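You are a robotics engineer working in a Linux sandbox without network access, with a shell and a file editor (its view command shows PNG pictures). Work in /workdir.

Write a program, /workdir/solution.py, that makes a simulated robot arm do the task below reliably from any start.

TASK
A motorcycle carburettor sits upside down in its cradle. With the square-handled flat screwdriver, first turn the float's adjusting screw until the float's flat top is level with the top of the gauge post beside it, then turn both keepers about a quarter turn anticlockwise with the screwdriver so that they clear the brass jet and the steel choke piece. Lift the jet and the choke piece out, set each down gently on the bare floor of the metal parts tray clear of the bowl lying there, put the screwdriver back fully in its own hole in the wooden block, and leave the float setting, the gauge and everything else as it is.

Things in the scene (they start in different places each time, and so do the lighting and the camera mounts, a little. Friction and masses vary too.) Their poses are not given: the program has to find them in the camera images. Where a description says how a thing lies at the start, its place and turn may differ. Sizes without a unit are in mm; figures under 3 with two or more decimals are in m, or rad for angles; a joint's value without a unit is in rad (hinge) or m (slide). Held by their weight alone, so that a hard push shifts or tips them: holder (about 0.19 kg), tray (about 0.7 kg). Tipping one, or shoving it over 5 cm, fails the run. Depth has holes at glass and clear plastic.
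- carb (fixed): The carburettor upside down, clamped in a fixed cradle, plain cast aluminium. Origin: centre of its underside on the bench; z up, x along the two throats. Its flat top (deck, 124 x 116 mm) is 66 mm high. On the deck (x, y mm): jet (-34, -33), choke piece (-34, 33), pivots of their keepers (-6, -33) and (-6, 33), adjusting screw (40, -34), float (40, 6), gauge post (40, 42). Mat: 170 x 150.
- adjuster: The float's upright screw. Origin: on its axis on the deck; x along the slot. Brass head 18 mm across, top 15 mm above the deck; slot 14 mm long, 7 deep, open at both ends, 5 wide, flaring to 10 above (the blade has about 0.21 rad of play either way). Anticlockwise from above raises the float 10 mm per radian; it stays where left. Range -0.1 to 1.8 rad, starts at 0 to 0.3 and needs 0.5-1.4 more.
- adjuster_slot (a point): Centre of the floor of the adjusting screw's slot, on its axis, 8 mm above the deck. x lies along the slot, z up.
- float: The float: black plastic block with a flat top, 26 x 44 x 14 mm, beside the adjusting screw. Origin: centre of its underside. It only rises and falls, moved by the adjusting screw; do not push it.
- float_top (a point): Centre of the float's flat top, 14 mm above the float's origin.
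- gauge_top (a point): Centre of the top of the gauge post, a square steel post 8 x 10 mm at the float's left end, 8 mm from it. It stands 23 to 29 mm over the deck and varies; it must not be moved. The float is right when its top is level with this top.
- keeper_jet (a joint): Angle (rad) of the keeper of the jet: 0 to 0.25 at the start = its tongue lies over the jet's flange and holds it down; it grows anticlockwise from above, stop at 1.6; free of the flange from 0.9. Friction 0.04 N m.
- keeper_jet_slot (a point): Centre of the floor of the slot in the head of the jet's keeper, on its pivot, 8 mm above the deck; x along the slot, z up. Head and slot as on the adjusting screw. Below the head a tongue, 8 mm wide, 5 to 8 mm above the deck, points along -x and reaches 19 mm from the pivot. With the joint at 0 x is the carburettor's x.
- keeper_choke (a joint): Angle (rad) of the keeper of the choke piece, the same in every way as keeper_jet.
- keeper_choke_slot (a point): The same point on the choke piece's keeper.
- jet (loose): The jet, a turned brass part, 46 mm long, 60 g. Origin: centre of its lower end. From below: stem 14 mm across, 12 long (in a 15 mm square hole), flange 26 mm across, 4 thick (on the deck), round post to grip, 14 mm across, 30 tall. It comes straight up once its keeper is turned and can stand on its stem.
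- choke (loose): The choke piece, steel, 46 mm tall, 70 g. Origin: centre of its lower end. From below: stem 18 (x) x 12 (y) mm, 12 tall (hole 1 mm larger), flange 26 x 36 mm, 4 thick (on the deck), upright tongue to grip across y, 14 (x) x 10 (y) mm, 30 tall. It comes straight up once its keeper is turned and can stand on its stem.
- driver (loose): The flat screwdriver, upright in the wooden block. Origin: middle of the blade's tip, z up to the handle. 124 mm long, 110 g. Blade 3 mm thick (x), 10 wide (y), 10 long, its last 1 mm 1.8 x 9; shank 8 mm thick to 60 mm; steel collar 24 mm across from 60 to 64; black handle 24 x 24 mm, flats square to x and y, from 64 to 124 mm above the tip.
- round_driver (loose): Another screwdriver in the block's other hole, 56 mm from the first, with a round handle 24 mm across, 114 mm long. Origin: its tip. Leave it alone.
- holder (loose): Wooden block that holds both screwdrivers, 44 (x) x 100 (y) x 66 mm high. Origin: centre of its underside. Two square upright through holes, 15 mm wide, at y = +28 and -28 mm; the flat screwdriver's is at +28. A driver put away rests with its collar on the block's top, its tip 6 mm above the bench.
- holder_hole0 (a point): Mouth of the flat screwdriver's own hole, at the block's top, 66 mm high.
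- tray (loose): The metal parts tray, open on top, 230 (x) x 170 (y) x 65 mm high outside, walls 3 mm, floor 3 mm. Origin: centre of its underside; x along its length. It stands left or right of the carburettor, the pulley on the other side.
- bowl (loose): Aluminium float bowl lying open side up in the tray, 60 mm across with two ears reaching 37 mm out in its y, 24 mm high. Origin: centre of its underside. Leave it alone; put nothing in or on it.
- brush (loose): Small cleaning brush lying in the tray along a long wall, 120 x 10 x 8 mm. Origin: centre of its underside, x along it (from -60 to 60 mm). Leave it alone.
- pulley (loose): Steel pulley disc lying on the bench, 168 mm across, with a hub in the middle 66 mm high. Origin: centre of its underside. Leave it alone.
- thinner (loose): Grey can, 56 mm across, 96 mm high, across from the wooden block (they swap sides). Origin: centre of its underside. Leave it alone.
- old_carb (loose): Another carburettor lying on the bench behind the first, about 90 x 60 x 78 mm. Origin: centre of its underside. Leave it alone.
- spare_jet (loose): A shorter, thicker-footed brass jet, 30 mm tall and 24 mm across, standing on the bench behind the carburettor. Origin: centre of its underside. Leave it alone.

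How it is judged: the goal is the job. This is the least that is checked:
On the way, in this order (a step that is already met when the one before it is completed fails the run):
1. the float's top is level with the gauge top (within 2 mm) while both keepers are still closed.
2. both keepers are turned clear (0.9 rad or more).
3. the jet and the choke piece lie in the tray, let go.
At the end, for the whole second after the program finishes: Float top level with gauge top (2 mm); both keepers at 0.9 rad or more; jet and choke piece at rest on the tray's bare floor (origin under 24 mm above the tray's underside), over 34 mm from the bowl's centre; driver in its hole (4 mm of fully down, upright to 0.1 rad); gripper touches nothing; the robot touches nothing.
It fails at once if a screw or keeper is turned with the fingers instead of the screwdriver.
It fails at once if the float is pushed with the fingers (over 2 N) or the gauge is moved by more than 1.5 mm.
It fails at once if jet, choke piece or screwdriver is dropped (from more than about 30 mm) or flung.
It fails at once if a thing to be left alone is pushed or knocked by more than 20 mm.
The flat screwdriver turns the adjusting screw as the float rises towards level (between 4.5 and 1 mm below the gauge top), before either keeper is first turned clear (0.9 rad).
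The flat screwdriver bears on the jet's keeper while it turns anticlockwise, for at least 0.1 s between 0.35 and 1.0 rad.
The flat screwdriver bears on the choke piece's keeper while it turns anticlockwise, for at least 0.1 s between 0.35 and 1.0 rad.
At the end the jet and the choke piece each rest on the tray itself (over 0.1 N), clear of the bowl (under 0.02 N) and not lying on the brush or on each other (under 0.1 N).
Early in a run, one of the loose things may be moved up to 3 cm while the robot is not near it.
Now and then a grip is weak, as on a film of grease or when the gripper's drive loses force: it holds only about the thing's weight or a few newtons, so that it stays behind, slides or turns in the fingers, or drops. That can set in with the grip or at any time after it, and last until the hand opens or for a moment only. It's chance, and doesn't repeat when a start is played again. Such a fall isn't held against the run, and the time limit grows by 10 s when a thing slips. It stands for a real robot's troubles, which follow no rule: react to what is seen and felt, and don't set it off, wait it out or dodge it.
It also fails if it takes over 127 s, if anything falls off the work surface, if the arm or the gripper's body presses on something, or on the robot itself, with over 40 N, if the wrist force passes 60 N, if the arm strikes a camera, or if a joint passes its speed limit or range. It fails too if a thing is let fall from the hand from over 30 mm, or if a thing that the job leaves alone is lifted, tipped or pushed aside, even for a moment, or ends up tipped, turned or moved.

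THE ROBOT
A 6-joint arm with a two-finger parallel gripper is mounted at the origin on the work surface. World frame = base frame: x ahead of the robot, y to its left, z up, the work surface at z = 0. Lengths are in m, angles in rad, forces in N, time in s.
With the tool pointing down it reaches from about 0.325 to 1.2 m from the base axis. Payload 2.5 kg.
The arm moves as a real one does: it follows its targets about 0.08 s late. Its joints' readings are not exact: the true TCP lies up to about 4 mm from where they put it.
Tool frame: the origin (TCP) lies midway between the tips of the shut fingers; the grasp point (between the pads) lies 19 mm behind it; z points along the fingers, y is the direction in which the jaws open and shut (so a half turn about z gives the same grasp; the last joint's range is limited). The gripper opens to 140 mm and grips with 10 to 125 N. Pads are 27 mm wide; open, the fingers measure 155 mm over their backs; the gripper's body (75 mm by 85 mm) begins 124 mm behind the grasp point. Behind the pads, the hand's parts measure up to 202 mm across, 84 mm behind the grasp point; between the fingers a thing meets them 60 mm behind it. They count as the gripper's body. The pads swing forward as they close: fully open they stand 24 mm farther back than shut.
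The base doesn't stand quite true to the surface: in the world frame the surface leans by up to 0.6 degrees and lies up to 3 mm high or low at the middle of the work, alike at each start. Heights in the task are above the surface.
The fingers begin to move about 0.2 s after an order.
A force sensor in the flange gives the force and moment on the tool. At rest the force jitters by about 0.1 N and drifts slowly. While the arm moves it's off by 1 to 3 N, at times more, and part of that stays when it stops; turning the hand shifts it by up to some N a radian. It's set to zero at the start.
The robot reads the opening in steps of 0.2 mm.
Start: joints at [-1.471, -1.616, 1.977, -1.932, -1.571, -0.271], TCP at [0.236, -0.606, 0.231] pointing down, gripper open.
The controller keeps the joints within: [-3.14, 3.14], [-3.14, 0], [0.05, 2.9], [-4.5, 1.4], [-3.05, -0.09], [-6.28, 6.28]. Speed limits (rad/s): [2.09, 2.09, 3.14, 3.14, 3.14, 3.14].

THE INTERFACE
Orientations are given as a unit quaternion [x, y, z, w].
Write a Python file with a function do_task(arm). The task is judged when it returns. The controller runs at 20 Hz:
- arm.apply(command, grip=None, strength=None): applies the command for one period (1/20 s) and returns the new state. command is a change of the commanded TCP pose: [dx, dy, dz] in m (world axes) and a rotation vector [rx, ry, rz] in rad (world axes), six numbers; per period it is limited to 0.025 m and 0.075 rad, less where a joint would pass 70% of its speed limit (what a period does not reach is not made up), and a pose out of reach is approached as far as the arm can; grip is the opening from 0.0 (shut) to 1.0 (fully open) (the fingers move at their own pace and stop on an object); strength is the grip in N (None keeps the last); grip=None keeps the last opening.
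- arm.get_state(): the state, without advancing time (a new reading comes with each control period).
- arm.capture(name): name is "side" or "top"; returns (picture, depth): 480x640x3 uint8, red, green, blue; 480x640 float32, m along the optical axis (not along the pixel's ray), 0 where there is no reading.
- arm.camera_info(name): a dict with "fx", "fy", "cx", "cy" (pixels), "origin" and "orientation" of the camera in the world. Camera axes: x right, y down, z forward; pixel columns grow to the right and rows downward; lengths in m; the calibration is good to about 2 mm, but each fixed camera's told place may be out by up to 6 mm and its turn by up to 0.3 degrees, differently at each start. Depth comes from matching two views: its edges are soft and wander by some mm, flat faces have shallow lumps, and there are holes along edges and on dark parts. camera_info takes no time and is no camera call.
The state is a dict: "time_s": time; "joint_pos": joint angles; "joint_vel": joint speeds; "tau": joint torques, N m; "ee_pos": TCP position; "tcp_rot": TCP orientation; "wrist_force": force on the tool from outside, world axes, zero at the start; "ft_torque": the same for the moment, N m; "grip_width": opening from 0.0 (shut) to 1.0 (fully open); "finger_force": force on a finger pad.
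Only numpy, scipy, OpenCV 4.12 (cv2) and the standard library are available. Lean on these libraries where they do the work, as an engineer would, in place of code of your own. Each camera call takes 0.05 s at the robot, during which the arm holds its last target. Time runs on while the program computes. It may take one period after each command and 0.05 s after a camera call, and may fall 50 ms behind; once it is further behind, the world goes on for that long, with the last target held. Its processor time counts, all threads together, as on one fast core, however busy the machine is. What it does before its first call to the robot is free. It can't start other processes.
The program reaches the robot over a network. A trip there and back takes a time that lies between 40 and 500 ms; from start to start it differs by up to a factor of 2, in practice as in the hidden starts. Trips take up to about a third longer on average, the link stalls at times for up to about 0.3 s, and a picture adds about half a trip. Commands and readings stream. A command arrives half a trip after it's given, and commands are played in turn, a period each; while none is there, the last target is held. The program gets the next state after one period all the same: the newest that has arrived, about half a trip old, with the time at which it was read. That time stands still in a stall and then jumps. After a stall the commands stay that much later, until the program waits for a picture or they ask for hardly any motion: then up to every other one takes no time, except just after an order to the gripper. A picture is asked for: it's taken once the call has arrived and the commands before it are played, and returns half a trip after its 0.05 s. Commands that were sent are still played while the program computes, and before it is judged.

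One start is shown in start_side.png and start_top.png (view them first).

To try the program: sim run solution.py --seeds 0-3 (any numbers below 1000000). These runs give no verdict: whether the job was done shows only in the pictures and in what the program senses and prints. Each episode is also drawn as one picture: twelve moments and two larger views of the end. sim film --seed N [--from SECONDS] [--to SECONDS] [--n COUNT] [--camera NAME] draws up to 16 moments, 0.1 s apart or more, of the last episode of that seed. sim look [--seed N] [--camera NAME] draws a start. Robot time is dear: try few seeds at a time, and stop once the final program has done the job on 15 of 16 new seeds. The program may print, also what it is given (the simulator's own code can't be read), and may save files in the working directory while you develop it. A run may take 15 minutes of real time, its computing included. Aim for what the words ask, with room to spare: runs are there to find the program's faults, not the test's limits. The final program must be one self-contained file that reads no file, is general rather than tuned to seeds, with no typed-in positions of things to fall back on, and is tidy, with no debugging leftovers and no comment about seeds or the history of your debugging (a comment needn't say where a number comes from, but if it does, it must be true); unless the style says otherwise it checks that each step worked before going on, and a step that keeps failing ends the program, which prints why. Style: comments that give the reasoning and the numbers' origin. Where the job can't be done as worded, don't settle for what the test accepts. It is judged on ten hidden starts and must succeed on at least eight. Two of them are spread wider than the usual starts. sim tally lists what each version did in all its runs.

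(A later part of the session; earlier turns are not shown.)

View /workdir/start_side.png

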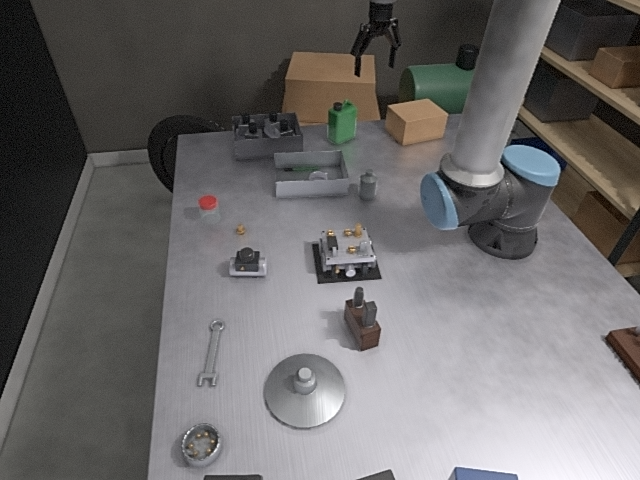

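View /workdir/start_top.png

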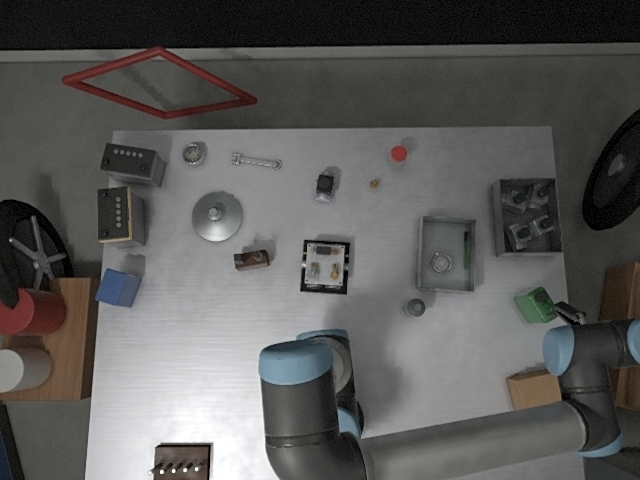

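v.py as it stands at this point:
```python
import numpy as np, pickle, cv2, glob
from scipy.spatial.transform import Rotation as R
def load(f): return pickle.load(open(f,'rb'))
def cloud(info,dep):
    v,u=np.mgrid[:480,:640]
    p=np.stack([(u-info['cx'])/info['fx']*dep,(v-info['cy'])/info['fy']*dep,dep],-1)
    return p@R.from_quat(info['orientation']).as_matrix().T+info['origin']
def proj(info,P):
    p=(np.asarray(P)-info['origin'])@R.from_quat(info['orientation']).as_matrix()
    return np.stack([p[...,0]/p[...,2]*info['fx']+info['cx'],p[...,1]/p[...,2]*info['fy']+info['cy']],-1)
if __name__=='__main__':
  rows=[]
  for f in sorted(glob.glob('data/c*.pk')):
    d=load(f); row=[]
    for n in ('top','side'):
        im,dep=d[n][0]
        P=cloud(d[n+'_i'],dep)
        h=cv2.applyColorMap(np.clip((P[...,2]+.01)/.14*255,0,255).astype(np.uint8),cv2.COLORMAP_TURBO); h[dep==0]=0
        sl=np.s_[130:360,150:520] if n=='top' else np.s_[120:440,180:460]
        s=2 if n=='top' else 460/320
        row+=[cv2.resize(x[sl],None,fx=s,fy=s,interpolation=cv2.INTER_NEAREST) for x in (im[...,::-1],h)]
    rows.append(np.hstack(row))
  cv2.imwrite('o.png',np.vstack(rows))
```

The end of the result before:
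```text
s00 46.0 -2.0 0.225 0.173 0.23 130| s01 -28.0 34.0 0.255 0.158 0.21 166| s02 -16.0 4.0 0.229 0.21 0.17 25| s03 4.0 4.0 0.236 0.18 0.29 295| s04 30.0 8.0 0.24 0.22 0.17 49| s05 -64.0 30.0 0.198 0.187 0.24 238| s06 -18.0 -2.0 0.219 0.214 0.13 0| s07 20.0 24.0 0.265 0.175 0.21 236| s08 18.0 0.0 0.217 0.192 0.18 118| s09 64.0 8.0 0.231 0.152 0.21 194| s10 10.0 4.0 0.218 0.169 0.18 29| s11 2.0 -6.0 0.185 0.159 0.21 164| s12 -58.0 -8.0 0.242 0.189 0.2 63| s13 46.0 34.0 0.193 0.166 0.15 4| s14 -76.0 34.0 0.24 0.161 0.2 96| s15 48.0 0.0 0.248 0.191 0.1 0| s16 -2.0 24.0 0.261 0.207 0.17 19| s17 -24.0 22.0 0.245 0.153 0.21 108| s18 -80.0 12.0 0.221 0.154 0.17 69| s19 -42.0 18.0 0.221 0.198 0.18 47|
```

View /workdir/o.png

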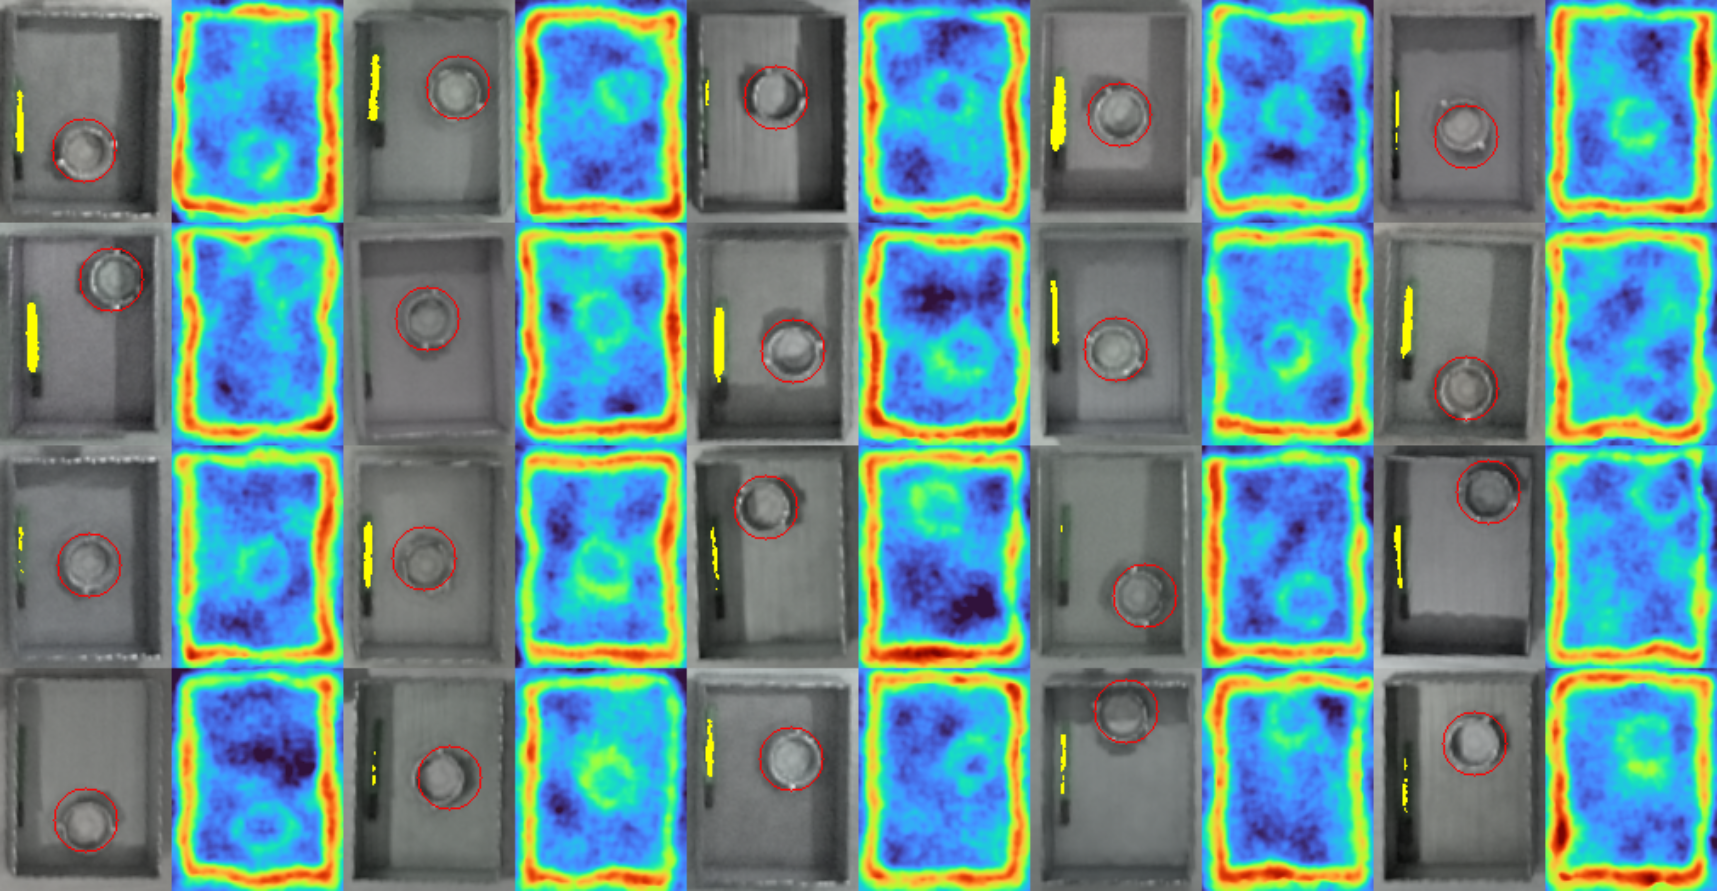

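```bash
cd /workdir; cat > solution.py <<'E'
"""Set a carburettor's float, open its two keepers and move jet and choke piece to the tray.

The cameras resolve 2.5 to 3 mm per pixel and, with the arm's own error, misplace things by a
centimetre, while a slot forgives 4 mm and the float 2 mm. So pictures give the layout and the
turn of each thing, and touch gives the millimetres:
  * closing the fingers on the jet's post, across y and then x, ties the cameras to the arm;
  * the blade's tip feels the deck and the gauge's top, which gives the float's height;
  * the screw's pitch then gives the angle to turn to, so the float itself is never touched.

Sizes of things are in mm and come from the task's description unless a comment says otherwise.
World positions are in m. A pose is (x, y, yaw); the tool always points down.
"""
import cv2
import numpy as np
from scipy.spatial.transform import Rotation

cv2.setNumThreads(1)

MM = 1e-3
PERIOD = 0.05
QUARTER = np.pi / 2

# The carburettor. Heights other than DECK are above the deck.
DECK = 66
JET, CHOKE = (-34, -33), (-34, 33)
JET_KEEPER, CHOKE_KEEPER = (-6, -33), (-6, 33)
ADJUSTER, FLOAT, GAUGE = (40, -34), (40, 6), (40, 42)
BARE_DECK = (19, 44)        # next to the gauge, 12 mm clear of everything around the blade
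HEAD_TOP, SLOT_FLOOR, POST_TOP = 15, 8, 34
GAUGE_LOW, GAUGE_HIGH = 23, 29
FLOAT_PITCH = 10            # mm per rad
FLOAT_AT_ZERO = 15          # a start of 0 to 0.3 rad plus 0.5 to 1.4 rad spans the gauge's 23 to 29 mm
BLADE_PLAY = 0.21
KEEPER_OPEN = 1.5           # about a quarter turn, 0.1 rad short of the stop

# The block and the screwdriver.
BLOCK_TOP, OWN_HOLE, TIP_AT_REST, HANDLE = 66, (0, 28), 6, 24
HANDLE_GRIP = 79            # fingertips over the bench: deep on the handle, 13 mm clear of the block
TRAVEL = 170                # lowest point in transit; the handles, 130 mm, are the tallest things

# The hand, as measured in trial runs.
LEVER = 0.36                # force sensor to TCP, m
ARM_STIFFNESS = 30 / MM     # N/m, seen in the joint readings when pressing down
TIP_STIFFNESS = 2.5 / MM    # N/m sideways at the blade, rounded up so that corrections fall short
FULL_OPENING = 140
GRIP = 20                   # N; light, so that a thing slides in the pads before the wrist sees 60 N


class Failure(Exception):
    """A step cannot be completed."""


class Dropped(Exception):
    """The fingers no longer hold what they held."""


def rot2(angle):
    return np.array([[np.cos(angle), -np.sin(angle)], [np.sin(angle), np.cos(angle)]])


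def place(pose, xy_mm):
    """World xy of points given in mm in a thing's frame."""
    return np.asarray(xy_mm, float) * MM @ rot2(pose[2]).T + pose[:2]


def rect(x, y, lx, ly):
    return np.array([x, y]) + np.array([[-1, -1], [1, -1], [1, 1], [-1, 1]]) * [lx / 2, ly / 2]


def disc(x, y, diameter):
    a = np.arange(12) * np.pi / 6
    return np.array([x, y]) + diameter / 2 * np.c_[np.cos(a), np.sin(a)]


# ---------------------------------------------------------------------------------- seeing

# Reliefs are (outline, height) as the blurred depth shows them: thin things come out low and wide.
CARB_RELIEF = [(rect(0, 0, 128, 120), DECK), (rect(*FLOAT, 26, 44), 80),
               (disc(*JET, 20), 85), (disc(*CHOKE, 20), 85)]
BLOCK_RELIEF = [(rect(0, 0, 44, 100), BLOCK_TOP), (disc(0, -28, 24), 112), (rect(*OWN_HOLE, 24, 24), 130)]
TRAY_RELIEF = [(rect(0, 0, 236, 176), 40), (rect(0, 0, 216, 156), 3)]


def carb_model(pose, float_top=FLOAT_AT_ZERO + 1.5):
    """Upright prisms (outline, bottom, top, kind), far ones first as the side camera sees them.

    The casting under the deck is too intricate to draw and is left out of the comparison. Its
    size, the deck's thickness and the four corner screws were read off the pictures.
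    """
    return pose, [
        (rect(0, 0, 170, 150), 0, 1, "round"),
        (rect(0, 0, 146, 132), 0, 45, "ignored"),
        (rect(0, 0, 124, 116), 54, DECK, "box"),
        *[(disc(x, y, 6), DECK, DECK, "round") for x in (-55, 55) for y in (-51, 51)],
        (disc(*ADJUSTER, 18), DECK, DECK + HEAD_TOP, "round"),
        (disc(*JET_KEEPER, 18), DECK + 5, DECK + HEAD_TOP, "round"),
        (disc(*JET, 26), DECK, DECK + 4, "round"),
        (disc(*JET, 14), DECK + 4, DECK + POST_TOP, "round"),
        (rect(*FLOAT, 26, 44), DECK + float_top - 14, DECK + float_top, "box"),
        (rect(*GAUGE, 8, 10), DECK, DECK + (GAUGE_LOW + GAUGE_HIGH) / 2, "box"),
        (disc(*CHOKE_KEEPER, 18), DECK + 5, DECK + HEAD_TOP, "round"),
        (rect(*CHOKE, 26, 36), DECK, DECK + 4, "round"),
        (rect(*CHOKE, 14, 10), DECK + 4, DECK + POST_TOP, "round"),
    ]


def empty_block_model(pose):
    return pose, [(rect(0, 0, 44, 100), 0, BLOCK_TOP, "box"), (disc(0, -28, 24), BLOCK_TOP, 120, "round")]


def block_model(pose):
    return pose, empty_block_model(pose)[1] + [(rect(*OWN_HOLE, HANDLE, HANDLE), BLOCK_TOP, 130, "box")]


class View:
    """One picture with its depth. Heights are in mm over the bench as this camera sees it."""

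    CELL = 2.5 * MM
    LOW, HIGH = np.array([0.15, -0.65]), np.array([0.95, 0.65])     # the bench before the robot

    def __init__(self, info, picture, depth, bench=None):
        self.picture, self.depth = picture.astype(np.float32), depth
        self.origin = np.array(info["origin"], float)
        self.axes = Rotation.from_quat(info["orientation"]).as_matrix()
        self.focal = np.array([info["fx"], info["fy"]])
        self.centre = np.array([info["cx"], info["cy"]])
        self.bench = self.fit_bench() if bench is None else bench

    def points(self):
        v, u = np.nonzero(self.depth > 0)
        rays = np.c_[(np.c_[u, v] - self.centre) / self.focal, np.ones(len(u))]
        p = rays * self.depth[v, u, None] @ self.axes.T + self.origin
        return p[np.all((p[:, :2] > self.LOW) & (p[:, :2] < self.HIGH), axis=1)]

    def fit_bench(self):
        """Plane z = ax + by + c, fitted in a narrowing band so that things on it drop out."""
        p = self.points()[::7]
        a = np.c_[p[:, :2], np.ones(len(p))]
        plane = np.zeros(3)
        for band in (0.025, 0.012, 0.007, 0.007):
            near = abs(p[:, 2] - a @ plane) < band
            plane = np.linalg.lstsq(a[near], p[near, 2], rcond=None)[0]
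        return plane

    def lift(self, xy, height):
        xy = np.atleast_2d(xy)
        return np.c_[xy, xy @ self.bench[:2] + self.bench[2] + height * MM]

    def project(self, xy, height):
        p = (self.lift(xy, height) - self.origin) @ self.axes
        return p[:, :2] / p[:, 2:] * self.focal + self.centre

    def sample(self, image, xy, height):
        """The image's values at a grid of world points."""
        uv = self.project(xy.reshape(-1, 2), height).reshape(xy.shape).astype(np.float32)
        return cv2.remap(image, uv, None, cv2.INTER_LINEAR)

    def hidden(self, pose, size):
        """Whether the arm covers part of a rectangle on the bench."""
        xy = place(pose, np.moveaxis(np.mgrid[-0.5:0.5:25j, -0.5:0.5:25j], 0, -1) * size)
        distance = (self.lift(pose[:2], 0)[0] - self.origin) @ self.axes[:, 2]
        close = ((self.depth > 0) & (self.depth < distance - 0.2)).astype(np.float32)
        return self.sample(close, xy, 30).mean() > 0.01

    def height_map(self):
        """Mean height in each cell of the bench, the robot left out."""
        shape = np.ceil((self.HIGH - self.LOW) / self.CELL).astype(int) + 1
        p = self.points()
        height = (p[:, 2] - self.lift(p[:, :2], 0)[:, 2]) / MM
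        p, height = p[height < 160], height[height < 160]
        cell = np.ravel_multi_index(np.round((p[:, :2] - self.LOW) / self.CELL).astype(int).T, shape)
        total, count = (
            cv2.GaussianBlur(np.bincount(cell, w, shape.prod()).reshape(shape).astype(np.float32), (0, 0), 1.2)
            for w in (height, None))
        return total / (count + 1e-3)


def search(heights, relief, name, least):
    """Rough pose of a relief in the height map. Things lie roughly square to the robot."""
    small = cv2.pyrDown(heights)
    cell = 2 * View.CELL / MM
    half = (abs(relief[0][0]).max(0) + 15) / cell       # with a margin of bare bench
    best, pose = -1, None
    for yaw in np.arange(-0.75, 0.76, 0.05):
        reach = np.ceil(abs(rot2(yaw)) @ half).astype(int)
        template = np.zeros(4 * reach + 1, np.float32)
        for outline, height in relief:
            corners = 2 * (outline @ rot2(yaw).T / cell + reach)
            cv2.fillConvexPoly(template, np.round(corners[:, ::-1] * 16).astype(np.int32), height, shift=4)
        _, score, _, (j, i) = cv2.minMaxLoc(cv2.matchTemplate(small, cv2.pyrDown(template), cv2.TM_CCOEFF_NORMED))
        if score > best:
            best, pose = score, np.r_[View.LOW + (np.array([i, j]) + reach) * cell * MM, yaw]
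    if best < least:
        raise Failure(f"the {name} is not to be seen (best match {best:.2f})")
    return pose


class ModelFit:
    """Fits a drawing of a model to the colour picture, to a fraction of a pixel.

    Each face gets whatever even colour suits it best, so the lighting does not matter.
    """

    SUB = 4         # drawing samples per pixel, each way
    RING = 3        # pixels of background compared around the model
    SWEEP = 5       # pixels by which the start may be off

    def __init__(self, view, model, start):
        self.view, self.model, self.start = view, model, np.array(start, float)
        pose, prisms = model(self.start)
        uv = np.vstack([view.project(place(pose, outline), z) for outline, *ends, _ in prisms for z in ends])
        margin = self.RING + self.SWEEP
        self.corner = np.floor(uv.min(0)).astype(int) - margin
        self.size = np.ceil(uv.max(0)).astype(int) + margin - self.corner
        self.crop = cv2.getRectSubPix(view.picture, self.size.tolist(), (self.corner + (self.size - 1) / 2).tolist())
        self.pixel = np.kron(np.arange(self.size.prod()).reshape(self.size[::-1]), np.ones((self.SUB,) * 2, int))

    def draw(self, params):
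        """Each pixel's share of each face. Face 0 is the background and face 1 is ignored."""
        pose, prisms = self.model(params)
        faces = np.zeros(self.pixel.shape, np.uint8)
        count = 2
        for outline, bottom, top, kind in prisms:
            xy = place(pose, outline)
            low, high = (np.round(((self.view.project(xy, z) - self.corner + 0.5) * self.SUB - 0.5) * 16)
                         .astype(np.int32) for z in (bottom, top))
            if kind == "ignored":
                cv2.fillConvexPoly(faces, cv2.convexHull(np.vstack([low, high])), 1, shift=4)
                continue
            if kind == "box":
                for i in range(4):
                    edge, sight = xy[i] - xy[i - 1], self.view.origin[:2] - xy[i]
                    if edge[1] * sight[0] > edge[0] * sight[1]:
                        side = np.array([low[i - 1], low[i], high[i], high[i - 1]])
                        cv2.fillConvexPoly(faces, side, count + i, shift=4)
                count += 4
            else:
                cv2.fillConvexPoly(faces, cv2.convexHull(np.vstack([low, high])), count, shift=4)
                count += 1
            cv2.fillConvexPoly(faces, high, count, shift=4)
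            count += 1
        share = np.bincount((self.pixel * count + faces).ravel(), minlength=self.size.prod() * count)
        share = share.reshape(*self.size[::-1], count).astype(np.float32) / self.SUB ** 2
        return cv2.GaussianBlur(share, (3, 3), 0.5)

    def compared(self, share):
        body = (share[..., 0] + share[..., 1] < 0.5).astype(np.uint8)
        return (cv2.dilate(body, np.ones((2 * self.RING + 1,) * 2, np.uint8)) > 0) & (share[..., 1] < 0.5)

    @staticmethod
    def misfit(share, seen):
        colours = np.linalg.solve(share.T @ share + 0.01 * np.eye(share.shape[1], dtype=np.float32), share.T @ seen)
        return (share @ colours - seen).ravel()

    def sweep(self):
        """Moves the start to the best whole-pixel shift, since the refinement reaches only so far."""
        share = self.draw(self.start)
        mask = self.compared(share)
        shifts = np.mgrid[-self.SWEEP:self.SWEEP + 1, -self.SWEEP:self.SWEEP + 1].reshape(2, -1).T
        seen = np.hstack([np.roll(self.crop, -shift[::-1], (0, 1))[mask] for shift in shifts])
        left = self.misfit(share[mask], seen).reshape(-1, len(shifts), 3).var(0).sum(1)
        best = shifts[np.argmin(left / seen.reshape(-1, len(shifts), 3).var(0).sum(1))]
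        uv = self.view.project(self.start[:2] + np.array([[0, 0], [MM, 0], [0, MM]]), DECK)
        self.start[:2] += np.linalg.solve((uv[1:] - uv[0]).T, best) * MM
        return self

    def solve(self, steps=(MM, MM, 0.02)):
        """Gauss-Newton with differences wide enough to span the drawing's grain.

        Returns the parameters and the share of the picture's variance they explain.
        """
        x, steps = self.start.copy(), np.array(steps)
        for _ in range(10):
            share = self.draw(x)
            mask = self.compared(share)
            seen = self.crop[mask]
            error = self.misfit(share[mask], seen)
            slope = np.array([self.misfit(self.draw(x + d)[mask], seen) - self.misfit(self.draw(x - d)[mask], seen)
                              for d in np.diag(steps)]) / 2
            weighted = slope / (1 + (error / (4 * error.std())) ** 2)       # glints count less
            change = -np.linalg.solve(weighted @ slope.T + 1e-3 * np.eye(len(x)), weighted @ error)
            x += np.clip(1.3 * change, -3, 3) * steps
            if abs(change).max() < 0.1:
                break
        return x, 1 - error.var() / seen.var()


def tray_contents(view, tray):
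    """The bowl's centre and the brush's y, in mm in the tray's frame."""
    grid = np.moveaxis(np.mgrid[-130:131:2, -100:101:2], 0, -1)
    xy = place(tray, grid)
    # The bowl is too thin for the depth. Its rim is the one place with an edge in every
    # direction at 28 mm; the median over directions rejects straight walls and shadows.
    grey = np.log(view.sample(view.picture, xy, 24).mean(2) + 10)
    gradient = np.dstack([cv2.Sobel(grey, cv2.CV_32F, 0, 1), cv2.Sobel(grey, cv2.CV_32F, 1, 0)])
    rim = []
    for direction in disc(0, 0, 2):
        edge = np.maximum(abs(gradient @ direction) - abs(gradient @ rot2(QUARTER) @ direction), 0)
        rim.append(np.roll(cv2.GaussianBlur(edge, (0, 0), 2), -np.round(14 * direction).astype(int), (0, 1)))
    score = np.sqrt(rim).mean(0) * np.median(rim, 0) * np.all(abs(grid) <= [88, 58], axis=2)
    bowl = grid[np.unravel_index(score.argmax(), score.shape)]
    # The brush's handle is the only green thing in the tray.
    floor = view.sample(view.picture, xy, 9)
    green = (floor[..., 1] - floor[..., ::2].mean(2)) / (floor.mean(2) + 10)
    return bowl, grid[0, green[15:-15].mean(0).argmax(), 1]


def free_spots(view, heights, tray):
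    """The two places on the tray's floor that leave part and fingers the most room."""
    bowl, brush = tray_contents(view, tray)
    spots = np.mgrid[-85:86:5, -50:51:5].reshape(2, -1).T
    # With the jaws along y, part and opened fingers reach 15 mm in x and 30 mm in y. The knuckles
    # reach 65 mm, but only above things 75 mm tall.
    tall = cv2.distanceTransform((heights < 75).astype(np.uint8), cv2.DIST_L2, 5) * View.CELL / MM
    cells = np.round((place(tray, spots) - View.LOW) / View.CELL).astype(int)
    reach = np.array([15, 30])

    def gap(offset):
        return np.linalg.norm(np.maximum(abs(offset) - reach, 0), axis=-1)

    room = np.min([*([112, 82] - reach - abs(spots)).T, gap(spots - bowl) - 37,
                   abs(spots[:, 1] - brush) - 5 - 18, tall[tuple(cells.T)] - 65], axis=0)
    pair = np.minimum(np.minimum.outer(room, room), gap(spots[:, None] - spots) - 13)
    pair = pair + 0.01 * np.add.outer(room, room)
    best = np.unravel_index(pair.argmax(), pair.shape)
    if pair[best] < 2:
        raise Failure("there is no room for both parts on the tray's floor")
    return place(tray, spots[list(best)])


# ---------------------------------------------------------------------------------- moving

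class Hand:
    """Motion and touch. A reading shows a command's effect about 0.45 s after it was given."""

    def __init__(self, arm):
        self.arm = arm
        self.state = arm.get_state()
        self.pos = np.array(self.state["ee_pos"], float)
        x_axis = Rotation.from_quat(self.state["tcp_rot"]).as_matrix()[:, 0]
        self.yaw = np.arctan2(x_axis[1], x_axis[0])
        self.opening = FULL_OPENING
        self.held = None        # the fingers' width on the thing they hold

    @property
    def measured(self):
        return np.array(self.state["ee_pos"], float)

    @property
    def width(self):
        return self.state["grip_width"] * FULL_OPENING

    @property
    def jaw_axis(self):
        return np.array([-np.sin(self.yaw), np.cos(self.yaw)])

    def yaw_lag(self):
        x_axis = Rotation.from_quat(self.state["tcp_rot"]).as_matrix()[:, 0]
        return np.arctan2(-x_axis[:2] @ self.jaw_axis, x_axis[:2] @ [np.cos(self.yaw), np.sin(self.yaw)])

    def side_force(self, reach=0.0):
        """Level force at `reach` below the TCP, from the moment, which drifts far less than the force."""
        moment = self.state["ft_torque"]
        return np.array([-moment[1], moment[0]]) / (LEVER + reach)

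    def slack(self):
        """Whether the drive has lost its force or the fingers are being prised apart."""
        return self.state["finger_force"] < GRIP / 2 or self.width > self.held + 1.2

    def step(self, pos=None, yaw=None, opening=None):
        pos = self.pos if pos is None else np.array(pos, float)
        yaw = self.yaw if yaw is None else yaw
        grip = None
        if opening is not None:
            self.opening, grip = opening, opening / FULL_OPENING
        self.state = self.arm.apply(np.r_[pos - self.pos, 0, 0, yaw - self.yaw], grip=grip, strength=GRIP)
        self.pos, self.yaw = pos, yaw
        if self.held is not None and self.width < self.held - 4:
            self.held = None
            raise Dropped

    def wait(self, seconds):
        for _ in range(round(seconds / PERIOD)):
            self.step()

    def mean(self, read, periods=3):
        values = []
        for _ in range(periods):
            self.step()
            values.append(read())
        return np.mean(values, axis=0)

    def move(self, xy=None, z=None, yaw=None, speed=0.4):
        """Swings about the base, which keeps out of the unreachable circle around it.

        The rates stay under the controller's limits, since what it clips is not made up.
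        """
        goal = np.r_[self.pos[:2] if xy is None else xy, self.pos[2] if z is None else z]
        start, end = (np.array([np.hypot(*p[:2]), np.arctan2(p[1], p[0]), p[2], a])
                      for p, a in ((self.pos, self.yaw), (goal, self.yaw if yaw is None else yaw)))
        out, swing, up, turn = end - start
        length = np.linalg.norm([out, swing * max(start[0], end[0]), up])
        cruise = max(length / speed, abs(swing) / 1.2, abs(turn) / 1.4, abs(turn - swing) / 2.0, PERIOD)
        ramp = np.clip(max(np.sqrt(length / 1.5), abs(turn)), 0.1, 0.3)
        rate = np.convolve(np.ones(int(np.ceil(cruise / PERIOD))), np.ones(round(ramp / PERIOD)))
        if cruise < ramp:
            rate = np.convolve(rate, np.ones(round((ramp - cruise) / PERIOD) + 1))
        for done in np.cumsum(rate) / rate.sum():
            radius, bearing, height, angle = start + done * (end - start)
            self.step([radius * np.cos(bearing), radius * np.sin(bearing), height], angle)

    def settle(self):
        """Waits until the readings show the arm where it was sent."""
        for _ in range(round(2.0 / PERIOD)):
            if np.linalg.norm(self.measured - self.pos) < 0.4 * MM and abs(self.yaw_lag()) < 0.01:
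                return
            self.step()
        if np.linalg.norm(self.measured - self.pos) > 3 * MM:
            raise Failure("the arm does not get where it is sent")

    def give_way(self, rest, reach):
        """The next xy target, a third of the way to where the sideways force would vanish.

        Force and position are read together, so the link's delay cannot make this swing.
        """
        force = self.side_force(reach) - rest
        if np.linalg.norm(force) < 0.3:
            return self.pos[:2]
        return self.pos[:2] + (self.measured[:2] + force / TIP_STIFFNESS - self.pos[:2]) / 3

    def touch(self, stages, threshold=1.5, steer=None):
        """Goes down through stages of (lowest z, speed) until the upward force jumps.

        Returns the contact's z (None without one) and the peak force, and ends just above the
        contact. A held thing gives about 10 N per mm, so the delay costs 4.5 N per mm/s of speed.
        """
        self.settle()
        forces = [self.mean(lambda: self.state["wrist_force"][2])] * 12
        for lowest, speed in stages + [(None, 0)]:
            for _ in range(round(20 / PERIOD)):
                if lowest is None and self.measured[2] < self.pos[2] + 0.15 * MM:
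                    return None, 0.0
                if lowest is not None and self.pos[2] <= lowest:
                    break
                # When the link stalls, do not run on blind.
                blind = self.measured[2] - self.pos[2] > max(0.6 * speed, MM)
                z = self.pos[2] if blind or lowest is None else max(self.pos[2] - speed * PERIOD, lowest)
                self.step(np.r_[steer() if steer else self.pos[:2], z])
                forces.append(self.state["wrist_force"][2])
                rest = np.median(forces[-14:-4])        # follows the sensor's drift
                if forces[-1] - rest > threshold:
                    contact = self.measured[2] + (forces[-1] - rest) / ARM_STIFFNESS
                    return contact, self.back_off(contact + 0.5 * MM) - rest
        return None, 0.0

    def back_off(self, z):
        """Rises to z and returns the highest upward force read while earlier commands play out."""
        peak = self.state["wrist_force"][2]
        self.step(np.r_[self.pos[:2], z])
        for n in range(round(1.5 / PERIOD)):
            peak = max(peak, self.state["wrist_force"][2])
            if n > 4 and self.measured[2] > z - 0.25 * MM:
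                break
            self.step()
        return peak

    def feel_post(self, diameter):
        """Closes slowly until one pad meets a post, and returns the post's offset from the TCP."""
        self.settle()
        opening = self.opening
        rest = self.mean(self.side_force)
        free_width, offset = self.width, None
        for _ in range(round(3.5 / PERIOD)):
            self.step(opening=max(self.opening - 2, diameter - 4))
            force = (self.side_force() - rest) @ self.jaw_axis
            if abs(force) > 0.5 or self.state["finger_force"] > 2:
                gap = max((free_width + self.width) / 2 - diameter, 0) / 2
                offset = np.sign(force) * gap * MM * self.jaw_axis
                break
            free_width = self.width
            if free_width < diameter - 3:
                break
        self.step(opening=opening)
        self.wait(0.3)
        return offset

    def close_on(self, thickness):
        """Closes at 60 mm/s, so as not to knock the thing. Returns whether it is between the pads."""
        for _ in range(round(2.5 / PERIOD)):
            self.step(opening=self.opening - 3 if self.opening > thickness - 3 else 0)
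            if self.opening == 0 and (self.state["finger_force"] > 0.8 * GRIP or self.width < thickness - 3):
                break
        self.wait(0.1)
        if abs(self.width - thickness) > 2.5:
            return False
        self.held = self.width
        return True

    def release(self, opening):
        self.held = None
        self.step(opening=opening)
        for _ in range(round(1.5 / PERIOD)):
            if self.width > opening - 3:
                return
            self.step()
        raise Failure("the fingers do not open")

    def firm(self):
        """Leans 1.2 mm on a held thing that rests on something: a weak grip slides instead."""
        rest = self.mean(lambda: self.state["wrist_force"][2])
        z = self.pos[2]
        self.move(z=z - 1.2 * MM)
        self.wait(0.1)
        self.step(np.r_[self.pos[:2], z])
        peak = self.mean_peak()
        return peak - rest > 5 and not self.slack()

    def mean_peak(self):
        peak = -np.inf
        for _ in range(round(0.6 / PERIOD)):
            self.step()
            peak = max(peak, self.state["wrist_force"][2])
        return peak


# ---------------------------------------------------------------------------------- the job

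class Job:
    def __init__(self, arm):
        self.arm, self.hand = arm, Hand(arm)
        self.benches = {}

    def say(self, text):
        print(f"{self.hand.state['time_s']:5.1f} s  {text}")

    def look(self, camera):
        view = View(self.arm.camera_info(camera), *self.arm.capture(camera), self.benches.get(camera))
        self.benches[camera] = view.bench
        return view

    def look_down_on(self, pose, size):
        """A top view, with the arm swung aside if it covers the place."""
        view = self.look("top")
        if view.hidden(pose, size):
            bearing = np.arctan2(pose[1], pose[0])
            bearing += -1.0 if bearing > 0 else 0.7
            self.hand.move(0.5 * np.array([np.cos(bearing), np.sin(bearing)]))
            view = self.look("top")
        return view

    def z(self, xy, height):
        """The arm's z at a height in mm over the bench."""
        return self.bench_z + self.lean @ (xy - self.carb[:2]) + height * MM

    def survey(self):
        top, side = self.look("top"), self.look("side")
        heights = top.height_map()
        self.carb_from_top, _ = ModelFit(top, carb_model, search(heights, CARB_RELIEF, "carburettor", 0.8)).solve()
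        self.carb_from_side, _ = ModelFit(side, carb_model, self.carb_from_top).sweep().solve()
        self.carb = (self.carb_from_top + self.carb_from_side) / 2
        self.side_offset = np.r_[(self.carb_from_side - self.carb_from_top)[:2], 0]
        self.float_seen = self.see_float(side)
        self.tray = search(heights, TRAY_RELIEF, "tray", 0.45)
        self.find_block(top, side, heights, block_model)
        # The bench is known to lie within 3 mm of z = 0 and the cameras are out by up to 6 mm,
        # so their word on its height counts for a third.
        plane = (top.bench + side.bench) / 2
        self.lean = plane[:2]
        self.bench_z = plane @ np.r_[self.carb[:2], 1] / 3

    def see_float(self, side):
        fit = ModelFit(side, lambda p: carb_model(self.carb_from_side, p[0]), [21.0])
        return fit.solve([1.5])[0][0]

    def find_block(self, top, side, heights, model):
        relief = BLOCK_RELIEF if model is block_model else BLOCK_RELIEF[:2]
        self.block, _ = ModelFit(top, model, search(heights, relief, "wooden block", 0.8)).sweep().solve()
        self.block_from_side, _ = ModelFit(side, model, self.block + self.side_offset).solve()

    def block_stayed(self, model):
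        """Checks by the side camera, which sees under the hand, and finds the block anew if it moved."""
        seen, fit = ModelFit(self.look("side"), model, self.block_from_side).sweep().solve()
        shift = np.linalg.norm(place(seen, OWN_HOLE) - place(self.block_from_side, OWN_HOLE))
        self.say(f"block shift {shift / MM:.1f} mm, fit {fit:.2f}")
        if shift < 4 * MM:
            return True
        top = self.look_down_on(self.block, (130, 190))
        self.find_block(top, self.look("side"), top.height_map(), model)
        return False

    def to_arm(self, pose):
        """A pose seen by the top camera, corrected by that camera's error at the carburettor."""
        return pose + np.r_[(self.carb - self.carb_from_top)[:2], 0]

    def register(self):
        """Finds the carburettor by touch. The fingers give sideways, which makes them safe feelers."""
        hand = self.hand
        hand.step(opening=60)       # 23 mm either side of the post
        hand.move(place(self.carb, JET), TRAVEL * MM, self.carb[2])
        for turn in (0, QUARTER):
            for height in (23, 18):     # over the keeper's head and under the post's top
                jet = place(self.carb, JET)
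                hand.move(jet, self.z(jet, DECK + height), self.carb[2] + turn, speed=0.25)
                offset = hand.feel_post(14)
                if offset is not None:
                    break
            else:
                raise Failure("the fingers do not find the jet")
            self.carb[:2] += offset
            self.say(f"jet felt {np.round(offset / MM, 1)} mm from where it was seen")
        hand.move(z=TRAVEL * MM)

    def grasp(self, name, z, thickness, opening):
        """Grips the thing below the hand, afresh if the grip feels weak."""
        hand = self.hand
        hand.move(z=z, speed=0.25)
        for _ in range(3):
            if hand.close_on(thickness) and hand.firm():
                return
            self.say(f"no firm grip on the {name}")
            hand.release(opening)
        raise Failure(f"cannot get a firm grip on the {name}")

    # ---- the screwdriver

    def tip_z(self, xy, height):
        """The TCP's z that puts the blade's tip a height in mm over the bench."""
        return self.z(xy, height) + self.reach

    def take_driver(self):
        hand = self.hand
        hand.step(opening=48)
        for _ in range(3):
            block = self.to_arm(self.block)
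            hole = place(block, OWN_HOLE)
            # Jaws across the block, away from the other screwdriver. The blade then lies along the tool's x.
            hand.move(hole, TRAVEL * MM, block[2] + QUARTER)
            if not self.block_stayed(block_model):
                continue
            self.grasp("screwdriver", self.z(hole, HANDLE_GRIP), HANDLE, 48)
            self.reach = (HANDLE_GRIP - TIP_AT_REST) * MM
            try:
                hand.move(z=self.tip_z(hole, TRAVEL), speed=0.25)
                hand.settle()
                self.say("screwdriver taken")
                return
            except Dropped:
                self.say("the screwdriver stayed behind")
                hand.release(48)
                hand.move(z=TRAVEL * MM)
        raise Failure("cannot take the screwdriver")

    def hover(self, spot, angle, height):
        """Brings the tip over a spot on the deck, passing well above the gauge, and down to a height."""
        hand, xy = self.hand, place(self.carb, spot)
        clear = self.tip_z(xy, DECK + GAUGE_HIGH + 15)
        if hand.pos[2] < clear:
            hand.move(z=clear, speed=0.15)
        hand.move(xy, yaw=self.carb[2] + angle)
        hand.move(z=self.tip_z(xy, DECK + height), speed=0.15)
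        return xy

    def renew_grip(self):
        """Opens and closes the fingers while the screwdriver stands on its flat tip between them."""
        self.say("weak grip on the screwdriver; gripping afresh")
        hand = self.hand
        hand.held = None
        hand.step(opening=HANDLE + 6)
        hand.wait(0.3)
        if not hand.close_on(HANDLE):
            raise Dropped

    def feel_deck(self):
        """Measures how far the tip reaches below the TCP. Returns by how much that has changed."""
        hand, before = self.hand, self.reach
        xy = self.hover(BARE_DECK, 0, 4)
        soft = 0
        for _ in range(6):
            contact, peak = hand.touch([(self.tip_z(xy, DECK - 12), 3 * MM)])
            if contact is None:
                break
            self.say(f"deck {(contact - self.tip_z(xy, DECK)) / MM:.2f} peak {peak:.1f}")
            self.reach = contact - self.z(xy, DECK)
            if 5 < peak and not hand.slack():
                return self.reach - before
            # One soft touch may be the sensor's drift; a second shows that the tip is down.
            soft += 1
            if soft % 2 == 0:
                hand.move(z=contact - MM)
                self.renew_grip()
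            hand.move(z=contact + 0.5 * MM)
        raise Failure("the blade does not feel the deck")

    def feel_gauge(self):
        """The gauge's height over the deck, or None if the touch was not a clean one."""
        hand, xy = self.hand, place(self.carb, GAUGE)
        # In sideways just over the highest the gauge can be: the blade gives way most easily so.
        hand.move(z=self.tip_z(xy, DECK + GAUGE_HIGH + 1.2), speed=0.15)
        hand.move(xy, speed=0.1)
        # At this speed the arm overruns by under 1 mm, which the grip takes up.
        contact, peak = hand.touch([(self.tip_z(xy, DECK + GAUGE_LOW - 1.5), 1.6 * MM)])
        if contact is None:
            return None
        height = (contact - self.tip_z(xy, DECK)) / MM
        self.say(f"gauge felt {height:.1f} mm over the deck, peak {peak:.1f}")
        return height if GAUGE_LOW - 0.7 < height < GAUGE_HIGH + 0.7 and peak > 3 else None

    def seat_blade(self, spot, angle, aside):
        """Lowers the blade into a slot. Returns the free sideways reading, or None if it is not in."""
        hand = self.hand
        xy = self.hover(np.add(spot, aside), angle, HEAD_TOP + 3)
        hand.settle()
        rest = hand.mean(lambda: hand.side_force(self.reach))
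        floor = self.tip_z(xy, DECK + SLOT_FLOOR)
        # Sliding down the flare takes a few N; only the floor gives more.
        contact, peak = hand.touch([(floor + 2.5 * MM, 7 * MM), (floor - 1.5 * MM, 3 * MM)], threshold=4,
                                   steer=lambda: hand.give_way(rest, self.reach))
        self.say(f"floor {None if contact is None else (contact - floor) / MM} peak {peak:.1f} "
                 f"moved {np.round((hand.pos[:2] - xy) / MM, 1)}")
        if contact is None or abs(contact - floor) > MM:
            return None
        return rest

    def turn_blade(self, angle, rest):
        """Turns the seated screw to an angle. Returns whether the screw was felt to resist."""
        hand = self.hand
        end = self.carb[2] + angle + BLADE_PLAY
        for _ in range(3):
            while hand.yaw < end and not hand.slack():
                hand.step(np.r_[hand.give_way(rest, self.reach), hand.pos[2]], min(hand.yaw + 0.7 * PERIOD, end))
            for _ in range(round(0.6 / PERIOD)):
                if not hand.slack():
                    hand.step(np.r_[hand.give_way(rest, self.reach), hand.pos[2]])
            if not hand.slack():
                break
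            hand.move(z=hand.pos[2] - 0.5 * MM, yaw=hand.yaw - hand.yaw_lag() - BLADE_PLAY)
            self.renew_grip()
            hand.move(z=hand.pos[2] + 0.5 * MM)
        else:
            raise Failure("the grip on the screwdriver keeps failing")
        loaded = hand.mean(lambda: hand.state["ft_torque"][2], 5)
        # Back to the middle of the play, so that the blade leaves without dragging the screw.
        hand.move(yaw=end - BLADE_PLAY)
        hand.settle()
        free = hand.mean(lambda: hand.state["ft_torque"][2], 5)
        self.say(f"torque {free - loaded:.3f} at {np.round((hand.pos[:2] - self.carb[:2]) @ rot2(self.carb[2]) / MM, 1)}")
        return True

    def set_float(self):
        for aside in ((0, 0), (0, 0), (0, 3), (0, -3)):
            self.feel_deck()
            gauge = self.feel_gauge()
            if gauge is None:
                continue
            # Finding the slot's floor where expected also shows that the tip has not slid since the deck.
            rest = self.seat_blade(ADJUSTER, 0.15, aside)
            if rest is None:
                continue
            self.turn_blade((gauge - FLOAT_AT_ZERO) / FLOAT_PITCH, rest)
            self.hover(JET_KEEPER, 0.125, GAUGE_HIGH + 15)
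            rise = self.see_float(self.look("side")) - self.float_seen
            self.say(f"float seen to rise {rise:.1f} mm from {self.float_seen:.1f}; expected {gauge - 16.5:.1f}")
            return
        raise Failure("cannot set the float")

    def open_keeper(self, name, spot):
        for aside in ((0, 0), (0, 0), (0, 3), (0, -3)):
            rest = self.seat_blade(spot, 0.125, aside)
            if rest is not None and self.turn_blade(KEEPER_OPEN, rest):
                self.say(f"{name} turned clear")
                return
            self.feel_deck()
        raise Failure(f"cannot turn the {name}")

    def return_driver(self):
        hand = self.hand
        hand.move(z=self.tip_z(hand.pos[:2], TRAVEL), speed=0.25)
        for _ in range(2):
            block = self.to_arm(self.block)
            hand.move(place(block, OWN_HOLE), yaw=block[2] + QUARTER)
            if self.block_stayed(empty_block_model):
                break
        block = self.to_arm(self.block)
        # The blade has 2.5 mm of room along the block, which is also the way it can tilt in the pads.
        for aside in ((0, 0), (0, 4), (0, -4), (0, 8), (0, -8), (5, 0), (-5, 0)):
            xy = place(block, np.add(OWN_HOLE, aside))
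            hand.move(xy, yaw=block[2] + QUARTER)
            hand.move(z=self.tip_z(xy, BLOCK_TOP + 6), speed=0.2)
            hand.settle()
            rest = hand.mean(lambda: hand.side_force(self.reach))
            home = self.tip_z(xy, TIP_AT_REST)
            contact, peak = hand.touch([(self.tip_z(xy, BLOCK_TOP - 6), 8 * MM), (home + 6 * MM, 40 * MM),
                                        (home - 8 * MM, 4 * MM)], threshold=2,
                                       steer=lambda: hand.give_way(rest, self.reach))
            self.say(f"home {None if contact is None else (contact - home) / MM} peak {peak:.1f} "
                     f"moved {np.round((hand.pos[:2] - xy) / MM, 1)}")
            if contact is None or contact < self.tip_z(xy, BLOCK_TOP - 15):
                hand.release(48)
                hand.move(z=TRAVEL * MM, speed=0.25)
                self.say("screwdriver put back")
                return
            hand.move(z=contact + 6 * MM)
        raise Failure("the screwdriver does not go into its hole")

    # ---- the jet and the choke piece

    def move_part(self, name, spot, thickness, goal, goal_yaw):
        hand, xy = self.hand, place(self.carb, spot)
        grip_height = 15        # fingertips over the deck: 11 mm over the flange, 19 mm of post in the pads
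        hand.step(opening=thickness + 22)
        hand.move(xy, TRAVEL * MM, self.carb[2])
        self.grasp(name, self.z(xy, DECK + grip_height), thickness, thickness + 22)
        below = grip_height + 12        # the stem's end below the TCP
        hand.move(z=hand.pos[2] + 20 * MM, speed=0.06)
        hand.move(z=self.z(xy, TRAVEL + below - 20), speed=0.25)
        hand.move(goal, yaw=goal_yaw)
        floor = self.z(goal, 3 + below)
        hand.move(z=floor + 20 * MM, speed=0.25)
        contact, peak = hand.touch([(floor + 5 * MM, 20 * MM), (floor - 7 * MM, 3 * MM)])
        self.say(f"tray {None if contact is None else (contact - floor) / MM} peak {peak:.1f}")
        if contact is None:
            raise Failure(f"the {name} does not meet the tray's floor")
        hand.move(z=contact)
        hand.release(thickness + 16)
        hand.move(z=TRAVEL * MM, speed=0.25)
        self.say(f"{name} set down")

    def run(self):
        self.survey()
        self.register()
        self.take_driver()
        self.hand.move(place(self.carb, BARE_DECK), yaw=self.carb[2])
        self.set_float()
        self.open_keeper("jet's keeper", JET_KEEPER)
        self.open_keeper("choke piece's keeper", CHOKE_KEEPER)
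        self.return_driver()
        view = self.look_down_on(self.tray, (290, 230))
        heights = view.height_map()
        self.tray = search(heights, TRAY_RELIEF, "tray", 0.45)
        spots = free_spots(view, heights, self.tray) + (self.carb - self.carb_from_top)[:2]
        self.move_part("jet", JET, 14, spots[0], self.tray[2])
        self.move_part("choke piece", CHOKE, 10, spots[1], self.tray[2])
        self.hand.settle()


def do_task(arm):
    job = Job(arm)
    try:
        job.run()
    except (Failure, Dropped) as reason:
        job.say(f"stopped: {reason!r}")
E
cat > wrap.py <<'E'

import pickle as _pk, sys as _sys, traceback as _tb
class _Arm:
    def __init__(s,a): s.a=a; s.log=[]; s.pics=[]; s.cmd=np.r_[a.get_state()['ee_pos'],-1.2]
    def __getattr__(s,n): return getattr(s.a,n)
    def apply(s,c,grip=None,strength=None):
        st=s.a.apply(c,grip=grip,strength=strength); s.cmd=s.cmd+np.r_[c[:3],c[5]]
        f=_sys._getframe(2); n=[]
        while f and len(n)<3: n.append(f.f_code.co_name); f=f.f_back
        s.log.append(dict(st,cmd=s.cmd,tag='<'.join(n),grip=grip)); return st
    def capture(s,n):
        r=s.a.capture(n); s.pics.append((n,s.a.camera_info(n),r,len(s.log))); return r
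_do=do_task
def do_task(arm):
    a=_Arm(arm); name='%.5f'%arm.camera_info('top')['origin'][0]; print('log',name)
    try:
        _do(a); a.capture('side'); a.capture('top')
    finally:
        _pk.dump((a.log,a.pics),open('/workdir/logs/%s.pk'%name,'wb'))
        L=a.log; ev=[(round(s['time_s'],2),round(s['finger_force'],1)) for p,s in zip(L,L[1:]) if p['finger_force']>15 and s['finger_force']<13 and 'release' not in s['tag'] and 'feel_post' not in s['tag']]
        print('force dips',ev)
E
cat > truth.py <<'E'

_sf=Job.open_keeper
def _ok(self,name,spot):
    if spot==JET_KEEPER:
        xy=self.hover(FLOAT,0,31); c,p=self.hand.touch([(self.tip_z(xy,DECK+20),1.2*MM)],threshold=1.0)
        self.say(f'TRUTH float {(c-self.tip_z(xy,DECK))/MM:.2f} peak {p:.1f}')
    _sf(self,name,spot)
Job.open_keeper=_ok
E
mkdir -p logs; cat > t4.py <<'E'
from solution import *
from v import load,glob
import time
np.set_printoptions(precision=1,suppress=True,linewidth=200)
class A:
    def __init__(s,d): s.d=d
    def get_state(s): return s.d['s']
    def camera_info(s,n): return s.d[n+'_i']
    def capture(s,n): return s.d[n][0]
for f in sorted(glob.glob('data/s*.pk')):
    j=Job(A(load(f))); t=time.time(); j.survey(); t=time.time()-t; v=j.look('top')
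    sp=free_spots(v,v.height_map(),j.tray)
    print(f[5:8],'%.2f'%t,(j.carb_from_side-j.carb_from_top)*1e3,(j.block_from_side-j.block-j.side_offset)*1e3,'%.1f'%j.float_seen,*tray_contents(v,j.tray),*((sp-j.tray[:2])@rot2(j.tray[2])*1e3))
E
OMP_NUM_THREADS=1 python3 t4.py
```

```text
s00 0.66 [-6.5  4.2  2.6] [ 4.4  0.  23.9] 14.0 [52  0] -78 [-70. -25.] [-25.  25.]
s01 0.60 [  2.9 -14.8  -1.1] [  1.    3.9 -46.1] 13.5 [-26  32] -66 [ 40. -25.] [75. 30.]
s02 0.43 [3.2 5.8 4.9] [ 2.5 -0.3 -7.9] 14.9 [-18   2] -76 [ 55. -30.] [75. 30.]
s03 0.37 [ 0.8  8.2 -7.3] [ 3.2  4.8 10.9] 14.6 [4 4] -70 [-75. -25.] [ 75. -25.]
s04 0.62 [ 6.2 -3.5  9.2] [ -0.3  -7.5 -27.6] 18.1 [20  4] -74 [-75.  30.] [-50. -30.]
s05 0.52 [2.9 0.8 9. ] [-0.8  1.6 -1.4] 17.2 [-68  36] -64 [ 10. -10.] [65. -5.]
s06 0.57 [ 2.7  6.5 -3.4] [ -3.6   3.  -40.2] 18.5 [-16  -2] -72 [ 55. -30.] [75. 30.]
s07 0.57 [0.8 5.1 0.6] [ 2.8 -1.3  5.1] 17.8 [18 24] -64 [-80.  35.] [-50. -20.]
s08 0.52 [-1.6 -3.1 12.7] [-0.1  4.7 -8.2] 16.8 [18  0] -72 [-75.  30.] [-55. -30.]
s09 0.35 [-5.4  2.1  6.5] [  2.7  -5.  -21. ] 17.7 [64 10] -62 [-70. -10.] [-15. -10.]
s10 0.49 [0.4 2.2 8.3] [ -0.2   0.4 -63.6] 14.4 [8 2] -76 [-75. -30.] [-75.  30.]
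s11 0.42 [ 13.2  -5.2 -19.7] [  0.9   5.4 -44.8] 13.8 [10 -2] -72 [-70. -20.] [ 80. -30.]
s12 0.32 [ 0.3  0.1 -1.4] [  1.8   0.1 -15.4] 17.2 [-60  -8] -68 [ 20. -20.] [70. 25.]
s13 0.33 [-8.8 -6.3  0.2] [2.4 5.6 3.3] 15.0 [46 30] -64 [-75. -20.] [-30.  30.]
s14 0.56 [ 5.4 -2.5 -9. ] [  5.9   3.8 -16.2] 12.4 [-74  36] -70 [  5. -15.] [ 65. -15.]
s15 0.40 [-2.  -2.7 -9.1] [  0.7  -0.9 -68.5] 17.0 [54 -2] -74 [-70. -25.] [-25.  25.]
s16 0.44 [9.1 2.9 2.1] [  0.5   0.8 -33.5] 10.9 [-8 12] -66 [-80. -25.] [ 70. -15.]
s17 0.40 [ 6.  -8.   2.4] [  1.8   3.4 -34. ] 13.3 [-20  26] -76 [ 45. -30.] [75. 30.]
s18 0.43 [-2.3  2.7  1. ] [   2.8    5.5 -134.4] 13.5 [-78  10] -62 [ 5. -5.] [65. -5.]
s19 0.45 [ 2.  -7.7  4.2] [  2.1   1.  -39.5] 11.9 [-44  20] -64 [ 30. -20.] [75. 30.]
```

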